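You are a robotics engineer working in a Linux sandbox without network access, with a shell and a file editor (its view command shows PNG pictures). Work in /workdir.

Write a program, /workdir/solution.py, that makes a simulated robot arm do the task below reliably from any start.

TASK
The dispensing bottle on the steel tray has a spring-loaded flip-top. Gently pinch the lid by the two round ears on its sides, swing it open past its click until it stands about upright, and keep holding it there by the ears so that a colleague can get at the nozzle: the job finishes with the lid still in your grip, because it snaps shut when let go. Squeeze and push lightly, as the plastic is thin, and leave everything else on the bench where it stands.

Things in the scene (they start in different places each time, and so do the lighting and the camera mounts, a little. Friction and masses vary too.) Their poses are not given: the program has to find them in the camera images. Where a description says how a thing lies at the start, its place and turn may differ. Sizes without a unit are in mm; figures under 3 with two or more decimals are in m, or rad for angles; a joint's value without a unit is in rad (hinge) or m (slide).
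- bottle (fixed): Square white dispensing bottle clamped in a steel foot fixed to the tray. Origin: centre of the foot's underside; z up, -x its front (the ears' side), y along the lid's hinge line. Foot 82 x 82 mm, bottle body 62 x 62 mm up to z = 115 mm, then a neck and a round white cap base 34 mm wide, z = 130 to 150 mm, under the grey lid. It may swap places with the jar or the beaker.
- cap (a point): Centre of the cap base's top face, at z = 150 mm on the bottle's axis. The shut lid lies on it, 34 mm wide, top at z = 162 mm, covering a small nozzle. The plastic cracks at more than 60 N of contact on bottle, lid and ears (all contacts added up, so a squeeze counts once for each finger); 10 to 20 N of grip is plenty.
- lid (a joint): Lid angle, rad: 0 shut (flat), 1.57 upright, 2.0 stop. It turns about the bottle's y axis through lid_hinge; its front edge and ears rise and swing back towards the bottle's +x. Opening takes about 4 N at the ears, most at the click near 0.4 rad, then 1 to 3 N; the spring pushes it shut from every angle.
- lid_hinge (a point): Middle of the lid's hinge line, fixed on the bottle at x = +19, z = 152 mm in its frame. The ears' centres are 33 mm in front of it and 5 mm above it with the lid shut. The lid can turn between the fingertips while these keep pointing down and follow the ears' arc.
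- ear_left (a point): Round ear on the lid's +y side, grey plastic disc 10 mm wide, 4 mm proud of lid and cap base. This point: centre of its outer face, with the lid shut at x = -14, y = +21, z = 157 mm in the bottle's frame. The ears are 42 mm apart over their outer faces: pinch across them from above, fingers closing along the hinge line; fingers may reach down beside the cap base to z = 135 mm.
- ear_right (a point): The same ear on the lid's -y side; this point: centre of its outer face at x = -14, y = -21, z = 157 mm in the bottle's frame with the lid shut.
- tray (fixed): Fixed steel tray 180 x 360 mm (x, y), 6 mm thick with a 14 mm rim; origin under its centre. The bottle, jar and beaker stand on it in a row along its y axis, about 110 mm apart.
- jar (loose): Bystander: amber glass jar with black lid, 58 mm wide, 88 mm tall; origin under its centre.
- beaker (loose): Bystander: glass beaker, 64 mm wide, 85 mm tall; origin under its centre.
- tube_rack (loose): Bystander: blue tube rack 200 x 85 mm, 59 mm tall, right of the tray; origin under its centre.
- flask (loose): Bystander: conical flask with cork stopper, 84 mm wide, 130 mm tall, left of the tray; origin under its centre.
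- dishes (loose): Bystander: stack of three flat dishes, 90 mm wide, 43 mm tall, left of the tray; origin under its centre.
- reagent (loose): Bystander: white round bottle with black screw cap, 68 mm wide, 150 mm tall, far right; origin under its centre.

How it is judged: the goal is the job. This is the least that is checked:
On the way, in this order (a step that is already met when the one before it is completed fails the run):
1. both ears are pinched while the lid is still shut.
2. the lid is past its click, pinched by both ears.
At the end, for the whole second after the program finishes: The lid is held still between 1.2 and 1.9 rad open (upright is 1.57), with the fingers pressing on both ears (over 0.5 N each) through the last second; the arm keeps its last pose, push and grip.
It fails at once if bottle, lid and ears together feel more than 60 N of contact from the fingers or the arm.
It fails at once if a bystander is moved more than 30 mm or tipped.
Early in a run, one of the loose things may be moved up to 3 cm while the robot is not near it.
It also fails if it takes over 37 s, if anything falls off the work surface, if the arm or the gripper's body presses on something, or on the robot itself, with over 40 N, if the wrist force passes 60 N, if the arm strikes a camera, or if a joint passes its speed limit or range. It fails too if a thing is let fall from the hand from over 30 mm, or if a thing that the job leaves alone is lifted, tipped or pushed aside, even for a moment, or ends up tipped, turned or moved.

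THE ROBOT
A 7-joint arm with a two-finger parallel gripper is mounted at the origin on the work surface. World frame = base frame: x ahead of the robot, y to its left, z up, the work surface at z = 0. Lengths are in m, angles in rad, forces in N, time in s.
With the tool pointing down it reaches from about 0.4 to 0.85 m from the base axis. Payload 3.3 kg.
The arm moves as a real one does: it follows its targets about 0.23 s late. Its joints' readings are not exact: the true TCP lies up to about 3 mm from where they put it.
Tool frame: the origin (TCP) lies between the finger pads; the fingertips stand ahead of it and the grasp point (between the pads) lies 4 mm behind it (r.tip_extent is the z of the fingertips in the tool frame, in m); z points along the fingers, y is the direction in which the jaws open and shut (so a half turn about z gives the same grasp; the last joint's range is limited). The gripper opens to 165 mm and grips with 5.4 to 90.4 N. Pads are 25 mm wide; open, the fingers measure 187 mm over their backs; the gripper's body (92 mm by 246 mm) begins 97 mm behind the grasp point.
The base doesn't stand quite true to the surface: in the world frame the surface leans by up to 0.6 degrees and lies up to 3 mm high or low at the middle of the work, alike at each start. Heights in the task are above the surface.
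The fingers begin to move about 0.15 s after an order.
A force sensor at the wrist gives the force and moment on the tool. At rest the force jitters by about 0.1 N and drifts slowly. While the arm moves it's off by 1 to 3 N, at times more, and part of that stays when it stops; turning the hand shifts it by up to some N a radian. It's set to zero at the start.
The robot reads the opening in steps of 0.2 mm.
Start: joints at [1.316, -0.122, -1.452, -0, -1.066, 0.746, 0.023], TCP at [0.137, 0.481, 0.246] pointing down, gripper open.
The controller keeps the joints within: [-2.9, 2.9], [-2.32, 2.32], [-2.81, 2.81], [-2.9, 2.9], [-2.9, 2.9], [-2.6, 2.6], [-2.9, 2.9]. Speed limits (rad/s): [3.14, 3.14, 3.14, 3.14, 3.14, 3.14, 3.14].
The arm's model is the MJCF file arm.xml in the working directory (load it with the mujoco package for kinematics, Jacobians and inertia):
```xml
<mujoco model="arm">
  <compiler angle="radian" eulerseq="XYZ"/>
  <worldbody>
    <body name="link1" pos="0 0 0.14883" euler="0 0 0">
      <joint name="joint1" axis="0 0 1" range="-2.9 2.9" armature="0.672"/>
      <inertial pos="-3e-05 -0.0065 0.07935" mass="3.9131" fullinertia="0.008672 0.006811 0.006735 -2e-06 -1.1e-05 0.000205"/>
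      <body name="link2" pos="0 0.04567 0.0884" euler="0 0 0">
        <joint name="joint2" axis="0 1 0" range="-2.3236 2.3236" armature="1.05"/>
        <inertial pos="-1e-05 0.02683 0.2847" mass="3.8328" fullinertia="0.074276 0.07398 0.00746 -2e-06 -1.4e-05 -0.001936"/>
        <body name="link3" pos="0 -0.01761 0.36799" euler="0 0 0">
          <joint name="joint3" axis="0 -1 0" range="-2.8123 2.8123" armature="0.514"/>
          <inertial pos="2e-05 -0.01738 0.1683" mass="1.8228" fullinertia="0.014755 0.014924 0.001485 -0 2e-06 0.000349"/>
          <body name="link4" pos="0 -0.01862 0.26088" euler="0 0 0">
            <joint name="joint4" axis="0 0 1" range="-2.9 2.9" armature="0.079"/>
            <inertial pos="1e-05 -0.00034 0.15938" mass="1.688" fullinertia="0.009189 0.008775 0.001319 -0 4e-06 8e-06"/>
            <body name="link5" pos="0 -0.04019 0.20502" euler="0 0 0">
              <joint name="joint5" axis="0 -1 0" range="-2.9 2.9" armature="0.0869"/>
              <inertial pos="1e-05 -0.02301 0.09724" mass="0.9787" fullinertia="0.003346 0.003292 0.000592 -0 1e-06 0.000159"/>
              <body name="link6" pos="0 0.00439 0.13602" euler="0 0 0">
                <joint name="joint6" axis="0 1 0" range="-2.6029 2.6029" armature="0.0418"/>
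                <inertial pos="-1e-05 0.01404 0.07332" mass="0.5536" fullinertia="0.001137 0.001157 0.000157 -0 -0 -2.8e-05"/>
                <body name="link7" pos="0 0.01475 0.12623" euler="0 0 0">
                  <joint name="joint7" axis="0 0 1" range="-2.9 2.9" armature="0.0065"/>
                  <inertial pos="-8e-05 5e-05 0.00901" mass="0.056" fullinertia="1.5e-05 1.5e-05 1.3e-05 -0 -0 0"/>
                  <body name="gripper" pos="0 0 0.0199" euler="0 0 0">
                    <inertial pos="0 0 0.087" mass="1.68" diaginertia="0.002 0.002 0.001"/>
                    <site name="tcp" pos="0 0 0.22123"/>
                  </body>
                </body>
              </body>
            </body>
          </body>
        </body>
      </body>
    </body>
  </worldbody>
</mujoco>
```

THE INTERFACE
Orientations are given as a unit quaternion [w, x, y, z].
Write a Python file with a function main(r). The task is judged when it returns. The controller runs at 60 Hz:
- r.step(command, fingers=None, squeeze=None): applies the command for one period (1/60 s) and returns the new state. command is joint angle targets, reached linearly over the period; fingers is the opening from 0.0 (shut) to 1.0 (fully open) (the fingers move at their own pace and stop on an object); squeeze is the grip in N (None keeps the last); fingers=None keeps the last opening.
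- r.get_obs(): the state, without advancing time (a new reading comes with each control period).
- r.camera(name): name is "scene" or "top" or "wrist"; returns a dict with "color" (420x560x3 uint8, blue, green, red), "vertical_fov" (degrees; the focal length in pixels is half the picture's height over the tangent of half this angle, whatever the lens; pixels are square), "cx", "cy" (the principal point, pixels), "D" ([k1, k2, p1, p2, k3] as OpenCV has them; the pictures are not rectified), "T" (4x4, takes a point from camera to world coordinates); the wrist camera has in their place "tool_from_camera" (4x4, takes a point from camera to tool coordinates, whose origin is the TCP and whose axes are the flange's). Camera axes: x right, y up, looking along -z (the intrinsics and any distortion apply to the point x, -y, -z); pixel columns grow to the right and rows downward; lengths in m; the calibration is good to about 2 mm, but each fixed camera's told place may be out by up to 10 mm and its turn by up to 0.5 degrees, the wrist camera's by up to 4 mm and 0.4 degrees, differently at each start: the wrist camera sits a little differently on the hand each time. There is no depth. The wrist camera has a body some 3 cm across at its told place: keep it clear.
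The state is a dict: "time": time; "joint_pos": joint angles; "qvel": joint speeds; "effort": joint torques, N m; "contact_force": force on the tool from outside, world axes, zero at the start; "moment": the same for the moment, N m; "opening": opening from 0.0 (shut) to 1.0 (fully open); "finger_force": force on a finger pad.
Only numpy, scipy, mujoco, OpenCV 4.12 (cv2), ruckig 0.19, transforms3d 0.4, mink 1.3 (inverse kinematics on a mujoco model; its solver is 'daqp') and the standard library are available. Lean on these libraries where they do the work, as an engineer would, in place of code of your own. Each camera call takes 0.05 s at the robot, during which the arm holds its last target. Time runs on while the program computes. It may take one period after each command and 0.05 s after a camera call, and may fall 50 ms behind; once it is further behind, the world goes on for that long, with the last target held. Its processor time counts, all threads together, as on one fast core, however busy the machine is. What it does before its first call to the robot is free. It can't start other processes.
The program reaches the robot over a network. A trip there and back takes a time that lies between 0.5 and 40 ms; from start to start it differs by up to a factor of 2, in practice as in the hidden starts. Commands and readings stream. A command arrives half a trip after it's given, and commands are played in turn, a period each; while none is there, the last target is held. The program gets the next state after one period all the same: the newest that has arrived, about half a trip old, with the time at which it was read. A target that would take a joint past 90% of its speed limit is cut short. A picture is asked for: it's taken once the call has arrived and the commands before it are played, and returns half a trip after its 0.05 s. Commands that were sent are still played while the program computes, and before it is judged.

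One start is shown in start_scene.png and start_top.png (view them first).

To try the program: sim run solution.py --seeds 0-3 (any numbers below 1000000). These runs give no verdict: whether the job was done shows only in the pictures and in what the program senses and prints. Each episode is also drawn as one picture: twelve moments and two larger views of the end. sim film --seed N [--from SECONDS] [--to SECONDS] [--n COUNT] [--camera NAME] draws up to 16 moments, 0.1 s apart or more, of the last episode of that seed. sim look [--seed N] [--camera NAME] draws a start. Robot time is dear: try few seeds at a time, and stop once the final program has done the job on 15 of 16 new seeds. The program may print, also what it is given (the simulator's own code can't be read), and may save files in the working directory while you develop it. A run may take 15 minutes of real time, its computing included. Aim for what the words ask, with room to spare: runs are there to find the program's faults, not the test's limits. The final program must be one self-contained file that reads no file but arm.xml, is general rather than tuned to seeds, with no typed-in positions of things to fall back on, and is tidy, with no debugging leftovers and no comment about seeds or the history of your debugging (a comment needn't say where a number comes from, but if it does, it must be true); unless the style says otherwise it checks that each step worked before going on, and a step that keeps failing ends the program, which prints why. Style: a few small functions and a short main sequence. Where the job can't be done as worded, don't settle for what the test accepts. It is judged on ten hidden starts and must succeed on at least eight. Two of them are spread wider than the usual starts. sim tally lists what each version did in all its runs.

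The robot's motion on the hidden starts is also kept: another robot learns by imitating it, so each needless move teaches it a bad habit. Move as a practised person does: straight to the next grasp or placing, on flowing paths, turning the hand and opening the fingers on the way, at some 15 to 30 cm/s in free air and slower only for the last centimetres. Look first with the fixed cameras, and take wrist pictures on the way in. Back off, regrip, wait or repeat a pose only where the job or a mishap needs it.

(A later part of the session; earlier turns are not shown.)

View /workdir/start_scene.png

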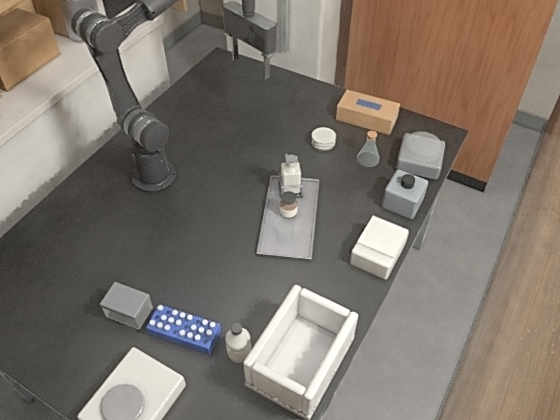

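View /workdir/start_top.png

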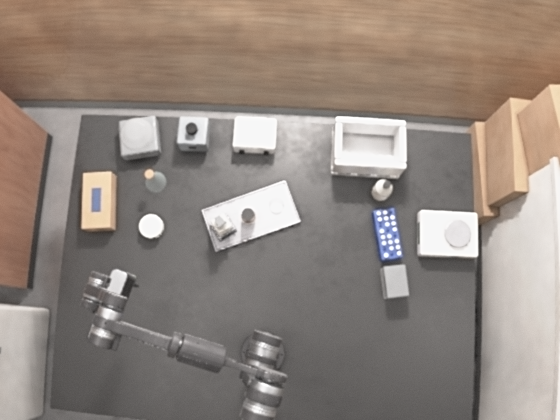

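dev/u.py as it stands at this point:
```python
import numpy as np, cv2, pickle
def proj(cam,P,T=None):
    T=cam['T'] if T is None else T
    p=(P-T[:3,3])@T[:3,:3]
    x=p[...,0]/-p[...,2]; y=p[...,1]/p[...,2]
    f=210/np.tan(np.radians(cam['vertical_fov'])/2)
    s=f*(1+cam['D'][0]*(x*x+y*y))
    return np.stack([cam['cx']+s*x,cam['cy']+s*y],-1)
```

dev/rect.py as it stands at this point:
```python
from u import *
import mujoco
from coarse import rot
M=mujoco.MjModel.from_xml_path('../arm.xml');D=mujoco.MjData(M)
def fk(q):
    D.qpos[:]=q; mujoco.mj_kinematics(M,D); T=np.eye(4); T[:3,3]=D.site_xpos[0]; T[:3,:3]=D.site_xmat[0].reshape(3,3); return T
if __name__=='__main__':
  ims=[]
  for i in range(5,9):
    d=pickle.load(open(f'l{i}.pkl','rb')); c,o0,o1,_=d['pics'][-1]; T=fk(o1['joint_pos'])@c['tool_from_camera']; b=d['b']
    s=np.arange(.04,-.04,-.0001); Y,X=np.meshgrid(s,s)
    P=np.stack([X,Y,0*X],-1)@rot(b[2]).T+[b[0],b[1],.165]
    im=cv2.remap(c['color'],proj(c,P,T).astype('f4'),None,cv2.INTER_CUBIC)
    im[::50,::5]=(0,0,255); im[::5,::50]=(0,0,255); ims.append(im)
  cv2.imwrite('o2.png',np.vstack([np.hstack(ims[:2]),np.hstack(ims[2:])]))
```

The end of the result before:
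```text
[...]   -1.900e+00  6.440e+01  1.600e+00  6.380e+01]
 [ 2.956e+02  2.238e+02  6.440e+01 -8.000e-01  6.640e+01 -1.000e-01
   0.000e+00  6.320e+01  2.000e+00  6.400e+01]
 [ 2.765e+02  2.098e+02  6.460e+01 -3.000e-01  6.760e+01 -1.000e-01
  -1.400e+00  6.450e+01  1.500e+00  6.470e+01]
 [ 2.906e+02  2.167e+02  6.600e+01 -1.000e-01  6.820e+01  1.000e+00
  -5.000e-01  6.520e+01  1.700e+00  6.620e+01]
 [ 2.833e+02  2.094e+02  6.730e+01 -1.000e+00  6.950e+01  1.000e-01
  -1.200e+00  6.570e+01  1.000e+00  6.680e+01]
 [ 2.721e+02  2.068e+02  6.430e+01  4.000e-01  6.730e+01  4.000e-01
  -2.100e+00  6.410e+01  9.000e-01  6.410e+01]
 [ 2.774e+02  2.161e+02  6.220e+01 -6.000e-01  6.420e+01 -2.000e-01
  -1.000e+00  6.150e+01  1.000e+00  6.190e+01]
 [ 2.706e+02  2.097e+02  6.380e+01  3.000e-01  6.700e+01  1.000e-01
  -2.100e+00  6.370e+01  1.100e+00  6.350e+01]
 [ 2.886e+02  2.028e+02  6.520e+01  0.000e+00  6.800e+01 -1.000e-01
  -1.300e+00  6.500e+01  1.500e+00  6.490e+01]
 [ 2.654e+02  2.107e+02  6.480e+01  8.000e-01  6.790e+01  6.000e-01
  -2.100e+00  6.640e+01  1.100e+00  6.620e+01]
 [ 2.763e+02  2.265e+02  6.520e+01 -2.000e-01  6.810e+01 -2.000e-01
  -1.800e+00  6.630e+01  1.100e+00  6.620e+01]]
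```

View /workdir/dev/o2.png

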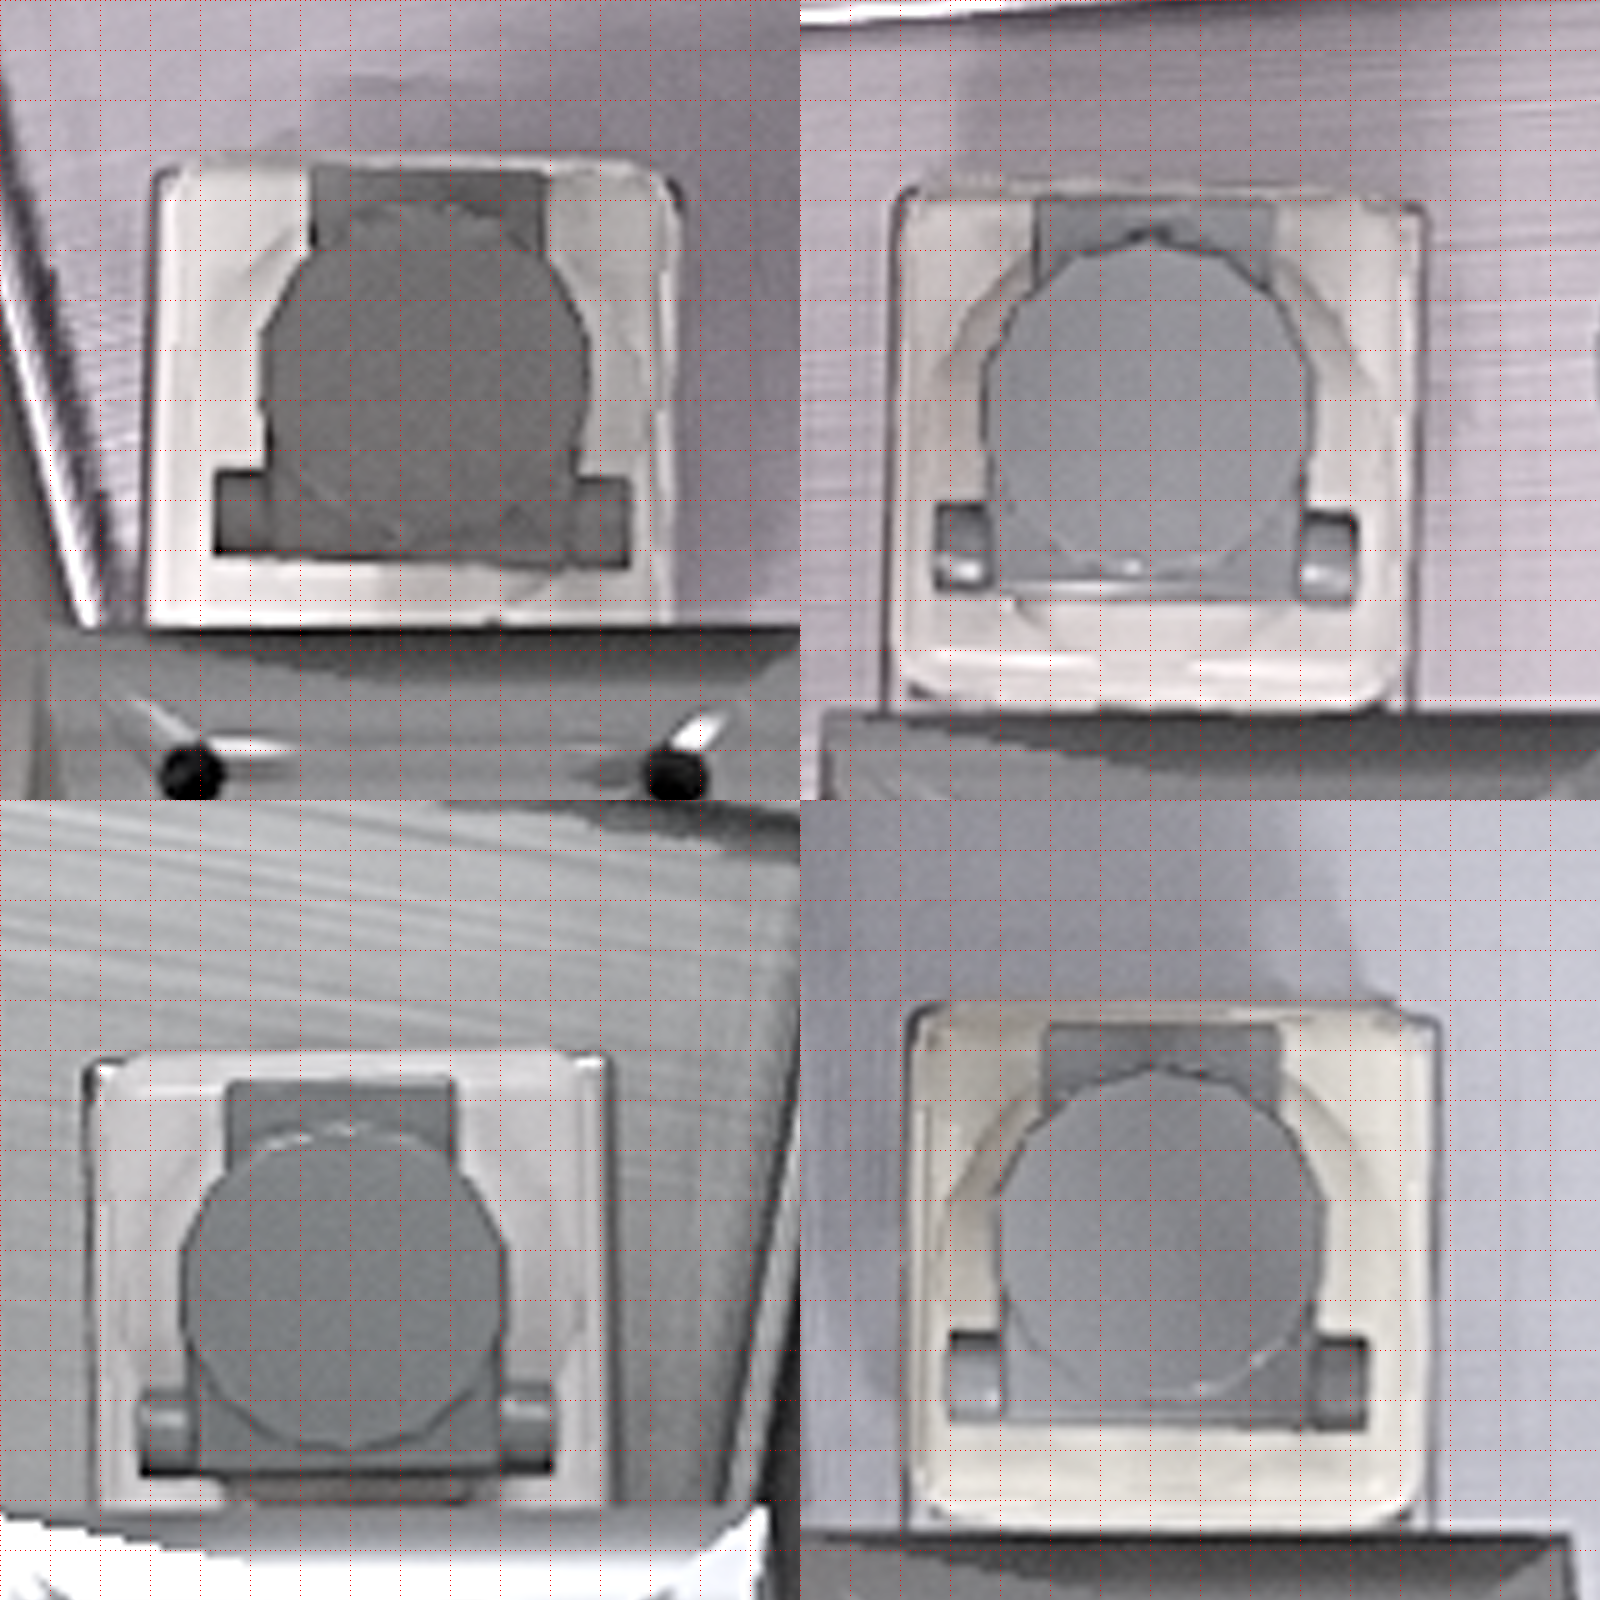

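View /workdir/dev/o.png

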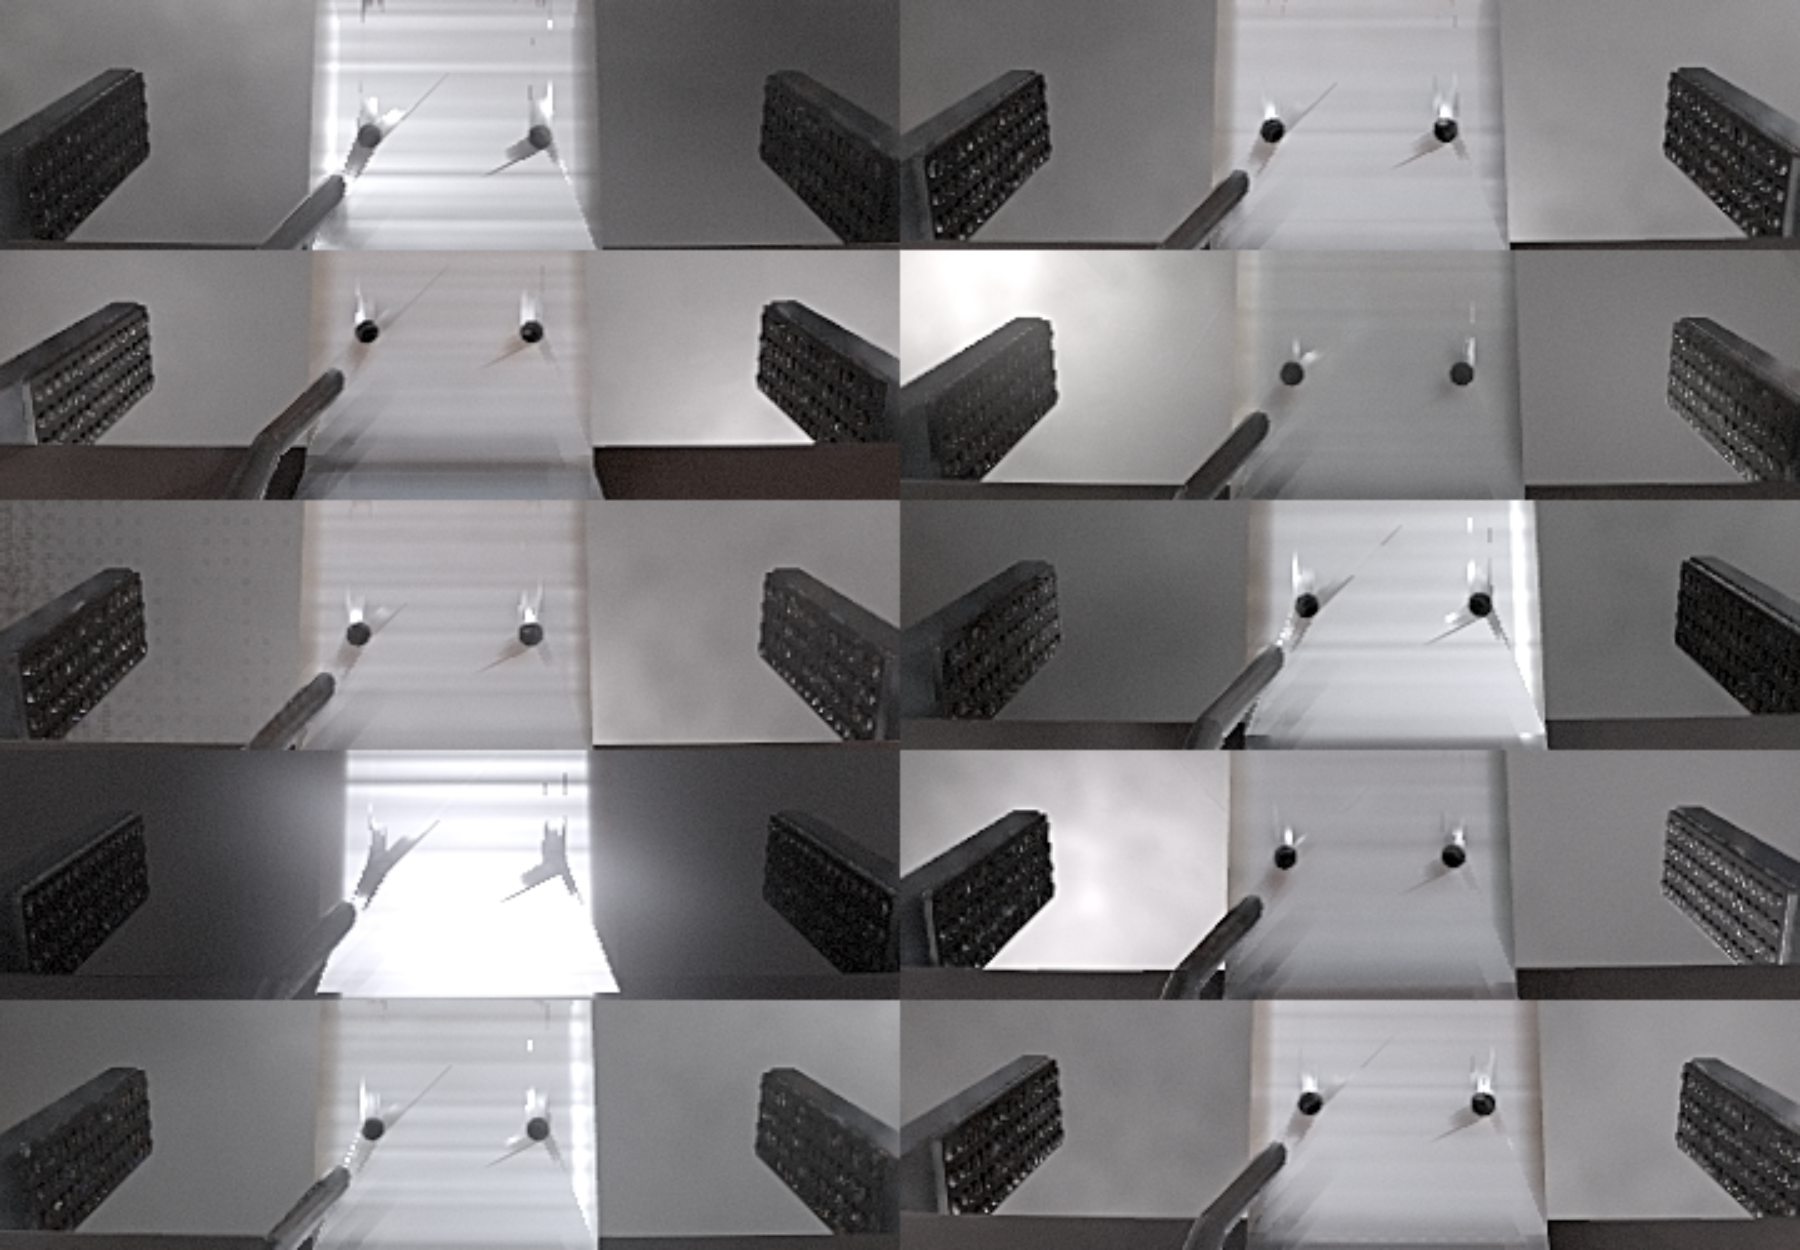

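```bash
cd /workdir; cat > solution.py <<'E'
"""Pinch the bottle's flip-top by its ears, swing it upright and hold it there.

A pose is (x, y, z, yaw). The hand always points down; at the bottle's yaw its jaws
close along the hinge line and its camera is on the hinge's side.
"""
import cv2
import mink
import mujoco
import numpy as np
from scipy.interpolate import CubicHermiteSpline

MM = 1e-3
DT = 1 / 60
EXPOSURE = 0.05                         # s, length of a camera call
STROKE = 165 * MM
TRAY_TOP = 6 * MM
EAR_SPAN = 42 * MM

# Points in the bottle's frame.
HINGE = np.array([19, 0, 152]) * MM
EARS = np.array([-14, 0, 157]) * MM
LOOK = np.array([-90, 25, 225]) * MM    # from here the wrist camera sees the lid past its bracket
ABOVE = np.array([-20, 0, 187]) * MM

TCP_LEAD = np.array([0, 0, -4]) * MM    # the TCP lies this far past the grasp point
READY_GAP = 70 * MM
TOUCH, GRIP = 6.0, 14.0                 # N
UPRIGHT = np.pi / 2
TRIES = 3


class Failure(Exception):
    """A step did not work; the message says why."""


def turn(yaw):
    c, s = np.cos(yaw), np.sin(yaw)
    return np.array([[c, -s, 0], [s, c, 0], [0, 0, 1]])


def place(frame, point):
    """The pose at a point given in a frame, with that frame's yaw."""
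    return np.r_[frame[:3] + turn(frame[3]) @ point, frame[3]]


# Vision. A model is an array of point pairs, each a dark point and a lighter one beside it.

def edge(start, end, to_light, count):
    """Pairs across a straight edge given in mm."""
    along = np.linspace(start, end, 2 * count + 1)[1::2]
    return np.stack([along - to_light, along + to_light], 1) * MM


def outline(corners, reach, spacing):
    """Pairs across an anticlockwise outline in mm that is dark inside (light if reach < 0)."""
    pairs = []
    for start, end in zip(np.array(corners[:-1], float), np.array(corners[1:], float)):
        length = np.linalg.norm((end - start)[:2])
        outward = np.cross(end - start, [0, 0, 1]) / length
        pairs.append(edge(start, end, reach * outward, max(1, round(length / spacing))))
    return np.vstack(pairs)


def mirrored(*halves):
    half = np.vstack(halves)
    return np.vstack([half, half * [1, -1, 1]])


def square(half, z):
    """Points along the four sides of a level square given in mm."""
    side = np.linspace([half, -0.8 * half, z], [half, 0.8 * half, z], 4)
    return np.vstack([side @ turn(k * np.pi / 2) for k in range(4)]) * MM


TRAY = mirrored(outline([(90, 0, 14), (90, 180, 14), (-90, 180, 14), (-90, 0, 14)], -10, 65))
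FOOT = square(38, 10)
BOTTLE = np.vstack([np.stack([FOOT, square(48, 0)], 1), np.stack([FOOT, square(25, 113)], 1),
                    np.stack([square(11, 160), square(25, 113)], 1)])
LID = mirrored(outline([(21, 0, 155), (21, 12, 155), (12, 12, 157), (6.5, 15.7, 158), (0, 17, 158),
                        (-9, 16, 157), (-9, 21, 157), (-19, 21, 157), (-19, 0, 157)], 1.3, 3.5))
FINGERTIPS = mirrored(edge((-11, 82.5, 8), (11, 82.5, 8), (0, -1, 0), 10),
                      edge((12.5, 82.5, 6), (12.5, 82.5, -14), (1, 0, 0), 8),
                      edge((-12.5, 83, 8), (-12.5, 88, 8), (-1, 0, 0), 4))


class View:
    """A picture with the camera's place in the frame in which things are sought."""

    def __init__(self, shot, frame_from_camera):
        grey = cv2.cvtColor(shot["color"], cv2.COLOR_BGR2GRAY).astype(np.float32)
        self.light = np.log(cv2.GaussianBlur(grey, (0, 0), 0.7) + 10)
        self.focal = float(len(grey) / 2 / np.tan(np.radians(shot["vertical_fov"]) / 2))
        self.shot, self.eye, self.axes = shot, frame_from_camera[:3, 3], frame_from_camera[:3, :3]

    def contrast(self, model, origins, yaw):
        """For each origin, how well the model's pairs show as dark and light: -1 to 1."""
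        origins = np.float32((origins - self.eye) @ self.axes)
        points = np.float32(model.reshape(-1, 3) @ turn(yaw).T @ self.axes)
        x, y, z = (origins[:, [k]] + points[:, k] for k in range(3))
        x, y = -x / z, y / z
        scale = self.focal * (1 + float(self.shot["D"][0]) * (x * x + y * y))
        light = cv2.remap(self.light, float(self.shot["cx"]) + scale * x, float(self.shot["cy"]) + scale * y,
                          cv2.INTER_LINEAR, borderMode=cv2.BORDER_REPLICATE)
        rise = light[:, 1::2] - light[:, ::2]
        return np.mean(rise / (np.abs(rise) + 0.2), 1)

    def fit(self, model, guess, span, step):
        """The best pose within span of guess, on ever finer grids, and its contrast."""
        pose, span, step = np.array(guess, float), np.array(span, float), np.array(step, float)
        for _ in range(4):
            *shifts, yaws = (s * np.arange(-n, n + 1) for s, n in zip(step, np.round(span / step)))
            origins = pose[:3] + np.stack(np.meshgrid(*shifts), -1).reshape(-1, 3) @ turn(pose[3]).T
            scores = np.array([self.contrast(model, origins, pose[3] + yaw) for yaw in yaws])
            k, i = np.unravel_index(scores.argmax(), scores.shape)
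            pose = np.r_[origins[i], pose[3] + yaws[k]]
            span, step = np.minimum(span, step), step / 2
        return pose, scores.max()


def find_bottle(r):
    """The bottle's rough pose from the top camera: first the tray, anywhere in reach, then the bottle on it."""
    for _ in range(TRIES):
        shot = r.camera("top")
        view = View(shot, shot["T"])
        tray, tray_seen = view.fit(TRAY, (0.6, 0, 0, 0), (0.3, 0.5, 0, np.pi / 2), (0.012, 0.012, 1, 0.08))
        bottle, seen = view.fit(BOTTLE, place(tray, [0, 0, TRAY_TOP]), (0.05, 0.15, 0, 0.65), (0.004, 0.004, 1, 0.11))
        if tray_seen > 0.45 and seen > 0.2:
            return bottle
    raise Failure(f"the top camera does not show the bottle on its tray (contrast {tray_seen:.2f}, {seen:.2f})")


def wrist_mount(r):
    """The wrist camera's place on the hand, corrected by where it sees the open fingertips."""
    shot = r.camera("wrist")
    mount = np.array(shot["tool_from_camera"])
    shift, seen = View(shot, mount).fit(FINGERTIPS, np.zeros(4), (0.006, 0.006, 0.005, 0), (0.001, 0.001, 0.001, 1))
    if seen > 0.25:
        mount[:3, 3] -= shift[:3]
    return mount
E
cat > dev/t1.py <<'E'
import sys; sys.path.insert(0,'..')
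from solution import *
import pickle,time,glob
from u import proj
from rect import fk
np.set_printoptions(precision=3,suppress=True,linewidth=150)
for i in range(12):
    c=pickle.load(open(f's{i}.pkl','rb'))['top']; t=time.process_time(); view=View(c,c['T'])
    tray, ts = view.fit(TRAY, (0.6, 0, 0, 0), (0.3, 0.5, 0, np.pi / 2), (0.012, 0.012, 1, 0.08))
    b, s = view.fit(BOTTLE, place(tray, [0, 0, TRAY_TOP]), (0.05, 0.15, 0, 0.65), (0.004, 0.004, 1, 0.11)); t=time.process_time()-t
    sl=[view.fit(BOTTLE, place(tray, [0, y, TRAY_TOP]), (0.05, 0.04, 0, 0.65), (0.004, 0.004, 1, 0.11))[1] for y in(-.11,0,.11)]
    print(i,tray,round(ts,2),b,np.array(sl),turn(tray[3]).T@(b-tray)[:3],round(b[3]-tray[3],2),round(t,2))
c=dict(pickle.load(open('l5.pkl','rb'))['pics'][0][0]); R=[];ims=[]
for f in sorted(glob.glob('w1*.png')):
    c['color']=cv2.imread(f); p,s=View(c,c['tool_from_camera']).fit(FINGERTIPS, np.zeros(4), (0.006, 0.006, 0.005, 0), (0.001, 0.001, 0.001, 1)); R.append([*p[:3]*1e3,s])
    im=cv2.resize(c['color'],None,fx=5,fy=5,interpolation=cv2.INTER_CUBIC)
    for q in proj(c,FINGERTIPS.mean(1)+p[:3],c['tool_from_camera']): cv2.circle(im,tuple((q*5+2).astype(int)),1,(0,0,255),-1)
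    ims.append(np.hstack([im[1080:1400,550:870],im[1080:1400,1950:2270]]))
R=np.array(R); S=np.load('scr.npy'); print(np.c_[R,S.mean(1)-S.mean((0,1)),S[:,1,0]-S[:,0,0]]); print(R.mean(0),R.std(0))
cv2.imwrite('o.png',np.vstack([np.hstack(ims[k*3:k*3+3]) for k in range(4)]))
for i in range(5,9):
    d=pickle.load(open(f'l{i}.pkl','rb'))
    class r: camera=lambda n:d['pics'][0][0]
    m=wrist_mount(r); print(i,(m-c['tool_from_camera'])[:3,3]*1e3, np.array(d['b']))
    for c1,o0,o1,_ in d['pics'][1:]:
        w=(o1['time']-.05-o0['time'])/(o1['time']-o0['time']); T=fk(o0['joint_pos']*(1-w)+w*o1['joint_pos']); v=View(c1,T@m)
        g=np.r_[d['b'][:2],.006,d['b'][2]]; t=time.process_time()
        p,s=v.fit(LID,g,(.03,.03,0,.2),(.002,.002,1,.1)); t=time.process_time()-t
        oth=[v.fit(LID,g+[0,0,0,k*np.pi/2],(.03,.03,0,.2),(.002,.002,1,.1))[1] for k in (1,2,3)]
        print('  ',turn(p[3]).T@(T[:3,3]-p[:3])*1e3,p*1e3,round(s,2),np.array(oth),round(t,3),'v',np.linalg.norm(fk(o1['joint_pos'])[:3,3]-fk(o0['joint_pos'])[:3,3])/(o1['time']-o0['time'])//.01)
E
cd dev; python t1.py
```

View /workdir/dev/o.png

```text
0 [ 0.55  -0.028  0.    -0.41 ] 0.78 [ 0.599  0.079  0.006 -0.259] [0.07  0.241 0.431] [0.002 0.118 0.006] 0.15 0.11
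1 [0.648 0.133 0.    0.08 ] 0.76 [ 0.637  0.13   0.006 -0.016] [0.2   0.439 0.087] [-0.011 -0.003  0.006] -0.1 0.11
2 [ 0.592  0.042  0.    -0.11 ] 0.77 [ 0.597  0.154  0.006 -0.371] [0.24  0.164 0.5  ] [-0.007  0.112  0.006] -0.26 0.11
3 [0.47  0.016 0.    0.32 ] 0.77 [ 0.501 -0.088  0.006  0.1  ] [0.361 0.087 0.213] [-0.003 -0.109  0.006] -0.22 0.11
4 [0.527 0.048 0.    0.05 ] 0.78 [ 0.535  0.046  0.006 -0.253] [0.217 0.366 0.12 ] [ 0.008 -0.003  0.006] -0.3 0.11
5 [ 0.508  0.108  0.    -0.07 ] 0.75 [ 0.498  0.228  0.006 -0.263] [0.114 0.185 0.401] [-0.019  0.12   0.006] -0.19 0.12
6 [ 0.538 -0.081  0.     0.14 ] 0.77 [0.529 0.017 0.006 0.058] [0.203 0.099 0.457] [0.004 0.098 0.006] -0.08 0.12
7 [0.503 0.021 0.    0.05 ] 0.78 [ 0.496 -0.092  0.006  0.229] [0.43  0.066 0.198] [-0.012 -0.112  0.006] 0.18 0.12
8 [0.45  0.201 0.    0.6  ] 0.79 [0.373 0.28  0.006 0.518] [0.191 0.079 0.383] [-0.018  0.109  0.006] -0.08 0.11
9 [ 0.545 -0.069  0.     0.2  ] 0.78 [ 0.548 -0.057  0.006  0.489] [0.095 0.368 0.236] [0.005 0.011 0.006] 0.29 0.11
10 [ 0.519 -0.061  0.    -0.29 ] 0.74 [ 0.549  0.052  0.006 -0.139] [0.211 0.044 0.39 ] [-0.003  0.117  0.006] 0.15 0.12
11 [0.517 0.096 0.    0.05 ] 0.8 [ 0.53  -0.017  0.006 -0.115] [0.394 0.224 0.054] [ 0.007 -0.114  0.006] -0.16 0.12
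[[  1.125   0.5    -6.375   0.75   -1.971  10.876  64.811]
 [  0.625  -0.5    -6.75    0.754  -0.141   8.271  65.366]
 [ -3.25    0.25   -3.5     0.788  -3.448  -9.279  62.817]
 [  0.125  -1.75   -6.375   0.709   7.13    5.787  64.212]
 [  0.625   0.875  -6.75    0.751  -5.599   9.439  65.387]
 [ -2.25   -3.25   -6.75    0.646  13.541  -1.74   65.229]
 [ -1.625   0.125  -6.75    0.661   2.608   3.441  67.191]
 [ -2.125  -0.5    -5.625   0.699   3.894  -0.393  63.849]
 [  1.125   0.625  -4.      0.759  -1.199   8.659  62.879]
 [ -2.875  -3.5    -6.75    0.713  14.832  -2.235  65.024]
 [  0.625   0.25   -6.75    0.628   0.064  12.657  65.944]
 [ -0.375  -0.75   -6.375   0.731   2.072   6.287  65.154]
 [ -2.     -2.375  -6.5     0.667   8.386  -0.713  65.833]
 [ -5.     -0.875  -6.75    0.718  -0.461 -13.386  65.708]
 [ -0.75   -0.125  -3.25    0.568   0.313   3.435  62.956]
 [ -3.625   0.625  -2.5     0.792  -0.158  -8.873  62.553]
 [ -5.25    2.5    -4.875   0.677  -8.626 -12.023  65.003]
 [ -3.375  -0.375  -3.      0.692   0.021  -8.83   62.416]
 [ -2.      1.5    -3.75    0.478  -5.757  -3.921  63.6  ]
 [  2.875  -0.875  -6.75    0.7     4.022  16.522  65.378]
 [ -2.375   2.25   -5.375   0.765  -7.298  -2.467  64.082]
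 [ -3.625  -2.375  -6.75    0.698   9.525  -7.469  66.279]
 [ -0.625  -0.25   -4.25    0.626   3.818   2.915  63.044]
 [ -0.875   0.625  -6.75    0.599  -2.693   5.076  65.642]
 [  0.25   -0.125  -5.5     0.716  -0.107   9.54   63.545]
 [ -1.5    -1.     -6.25    0.687   6.655  -0.653  64.97 ]
 [ -0.875   0.875  -5.25    0.743  -7.248   4.342  64.576]
 [ -0.75    1.75   -5.      0.745  -3.507   3.892  63.134]
 [ -4.625  -1.75   -6.625   0.656  11.082 -10.821  66.011]
 [  0.125   1.75   -5.      0.699  -6.345   3.406  63.728]
 [ -0.375  -3.625  -3.5     0.6    12.575   7.442  64.419]
 [ -3.75    1.25   -5.375   0.623  -6.514  -6.612  64.64 ]
 [ -1.25   -1.125  -6.75    0.661   7.601   0.299  66.004]
 [ -4.375   0.25   -6.125   0.61    0.327  -6.989  67.325]
 [ -3.75    2.875  -4.5     0.654 -10.845  -9.631  64.331]
 [ -1.125   1.375  -1.625   0.492  -5.596  -0.281  62.234]
 [ -2.75    3.5    -4.75    0.732 -12.377  -6.74   63.757]
 [ -5.375  -1.25   -6.375   0.804   5.625 -13.641  65.195]
 [ -3.125   5.25   -5.875   0.611 -17.541  -5.686  64.824]
 [  0.875   0.75   -6.75    0.795  -6.662  10.099  65.2  ]]
[-1.681  0.084 -5.463  0.685] [1.987 1.835 1.395 0.075]
5 [4.5   0.625 4.5  ] [ 0.498  0.23  -0.314]
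   [-254.068  103.919  241.804] [ 531.348  251.516    6.    -101.659] 0.25 [0.206 0.16  0.225] 0.005 v 24.0
   [-173.585   60.434  242.425] [ 489.406  214.679    6.    -389.159] 0.2 [0.231 0.251 0.205] 0.005 v 17.0
   [-125.418   41.298  243.463] [ 495.867  227.548    6.    -351.659] 0.58 [0.335 0.312 0.383] 0.005 v 8.0
   [-109.223   40.078  244.001] [ 495.554  228.202    6.    -339.159] 0.67 [0.422 0.31  0.443] 0.005 v 0.0
   [-101.027   29.001  230.925] [ 495.767  228.127    6.    -339.159] 0.69 [0.453 0.303 0.461] 0.005 v 12.0
   [-83.531  -0.493 199.038] [ 495.713  228.689    6.    -351.659] 0.73 [0.479 0.321 0.456] 0.005 v 0.0
6 [0.001 0.628 6.751] [0.531 0.016 0.07 ]
   [-233.277  208.553  242.806] [550.811  47.301   6.     82.313] 0.1 [0.159 0.112 0.151] 0.005 v 38.0
   [-164.418  115.5    242.167] [528.964  23.192   6.     32.313] 0.43 [0.271 0.304 0.366] 0.004 v 26.0
   [-124.22    54.194  242.885] [529.031  21.97    6.     57.313] 0.54 [0.315 0.277 0.279] 0.004 v 13.0
   [-109.239   33.661  243.985] [529.302  21.506   6.     57.313] 0.52 [0.316 0.301 0.3  ] 0.005 v 0.0
   [-102.009   20.338  232.204] [529.801  21.266   6.     44.813] 0.52 [0.285 0.291 0.297] 0.005 v 12.0
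   [-83.188  -8.437 199.046] [529.041  21.745   6.     32.313] 0.53 [0.261 0.302 0.288] 0.005 v 0.0
7 [ 0.753 -0.879  6.748] [ 0.499 -0.092  0.227]
   [-78.262 313.965 243.202] [511.62  -65.077   6.    539.393] 0.12 [0.189 0.183 0.151] 0.006 v 45.0
   [-119.675  154.426  242.268] [486.276 -87.399   6.    239.393] 0.35 [0.231 0.222 0.279] 0.005 v 32.0
   [-106.996   65.875  242.91 ] [487.495 -90.453   6.    226.893] 0.41 [0.267 0.302 0.277] 0.005 v 15.0
   [-98.954  37.218 243.989] [487.682 -90.153   6.    239.393] 0.64 [0.354 0.328 0.397] 0.005 v 0.0
   [-91.319  24.486 232.504] [487.93  -90.089   6.    239.393] 0.62 [0.362 0.322 0.372] 0.005 v 12.0
   [-75.634  -3.158 199.057] [488.169 -90.041   6.    239.393] 0.68 [0.378 0.343 0.362] 0.005 v 0.0
8 [ 0.503 -0.755  6.748] [0.376 0.283 0.541]
   [-93.438 150.529 242.408] [369.677 283.61    6.    591.052] 0.4 [0.279 0.284 0.268] 0.005 v 19.0
   [-103.453   87.026  243.265] [370.175 282.262   6.    528.552] 0.48 [0.296 0.353 0.261] 0.005 v 13.0
   [-105.083   48.753  243.801] [370.132 282.819   6.    528.552] 0.53 [0.321 0.251 0.289] 0.005 v 7.0
   [-106.653   34.125  243.997] [370.312 283.503   6.    516.052] 0.47 [0.314 0.257 0.261] 0.005 v 0.0
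   [-99.772  23.798 230.636] [371.456 283.031   6.    516.052] 0.51 [0.321 0.273 0.262] 0.005 v 12.0
   [-80.68   -4.48  199.043] [370.171 283.725   6.    528.552] 0.6 [0.341 0.276 0.332] 0.005 v 0.0
```

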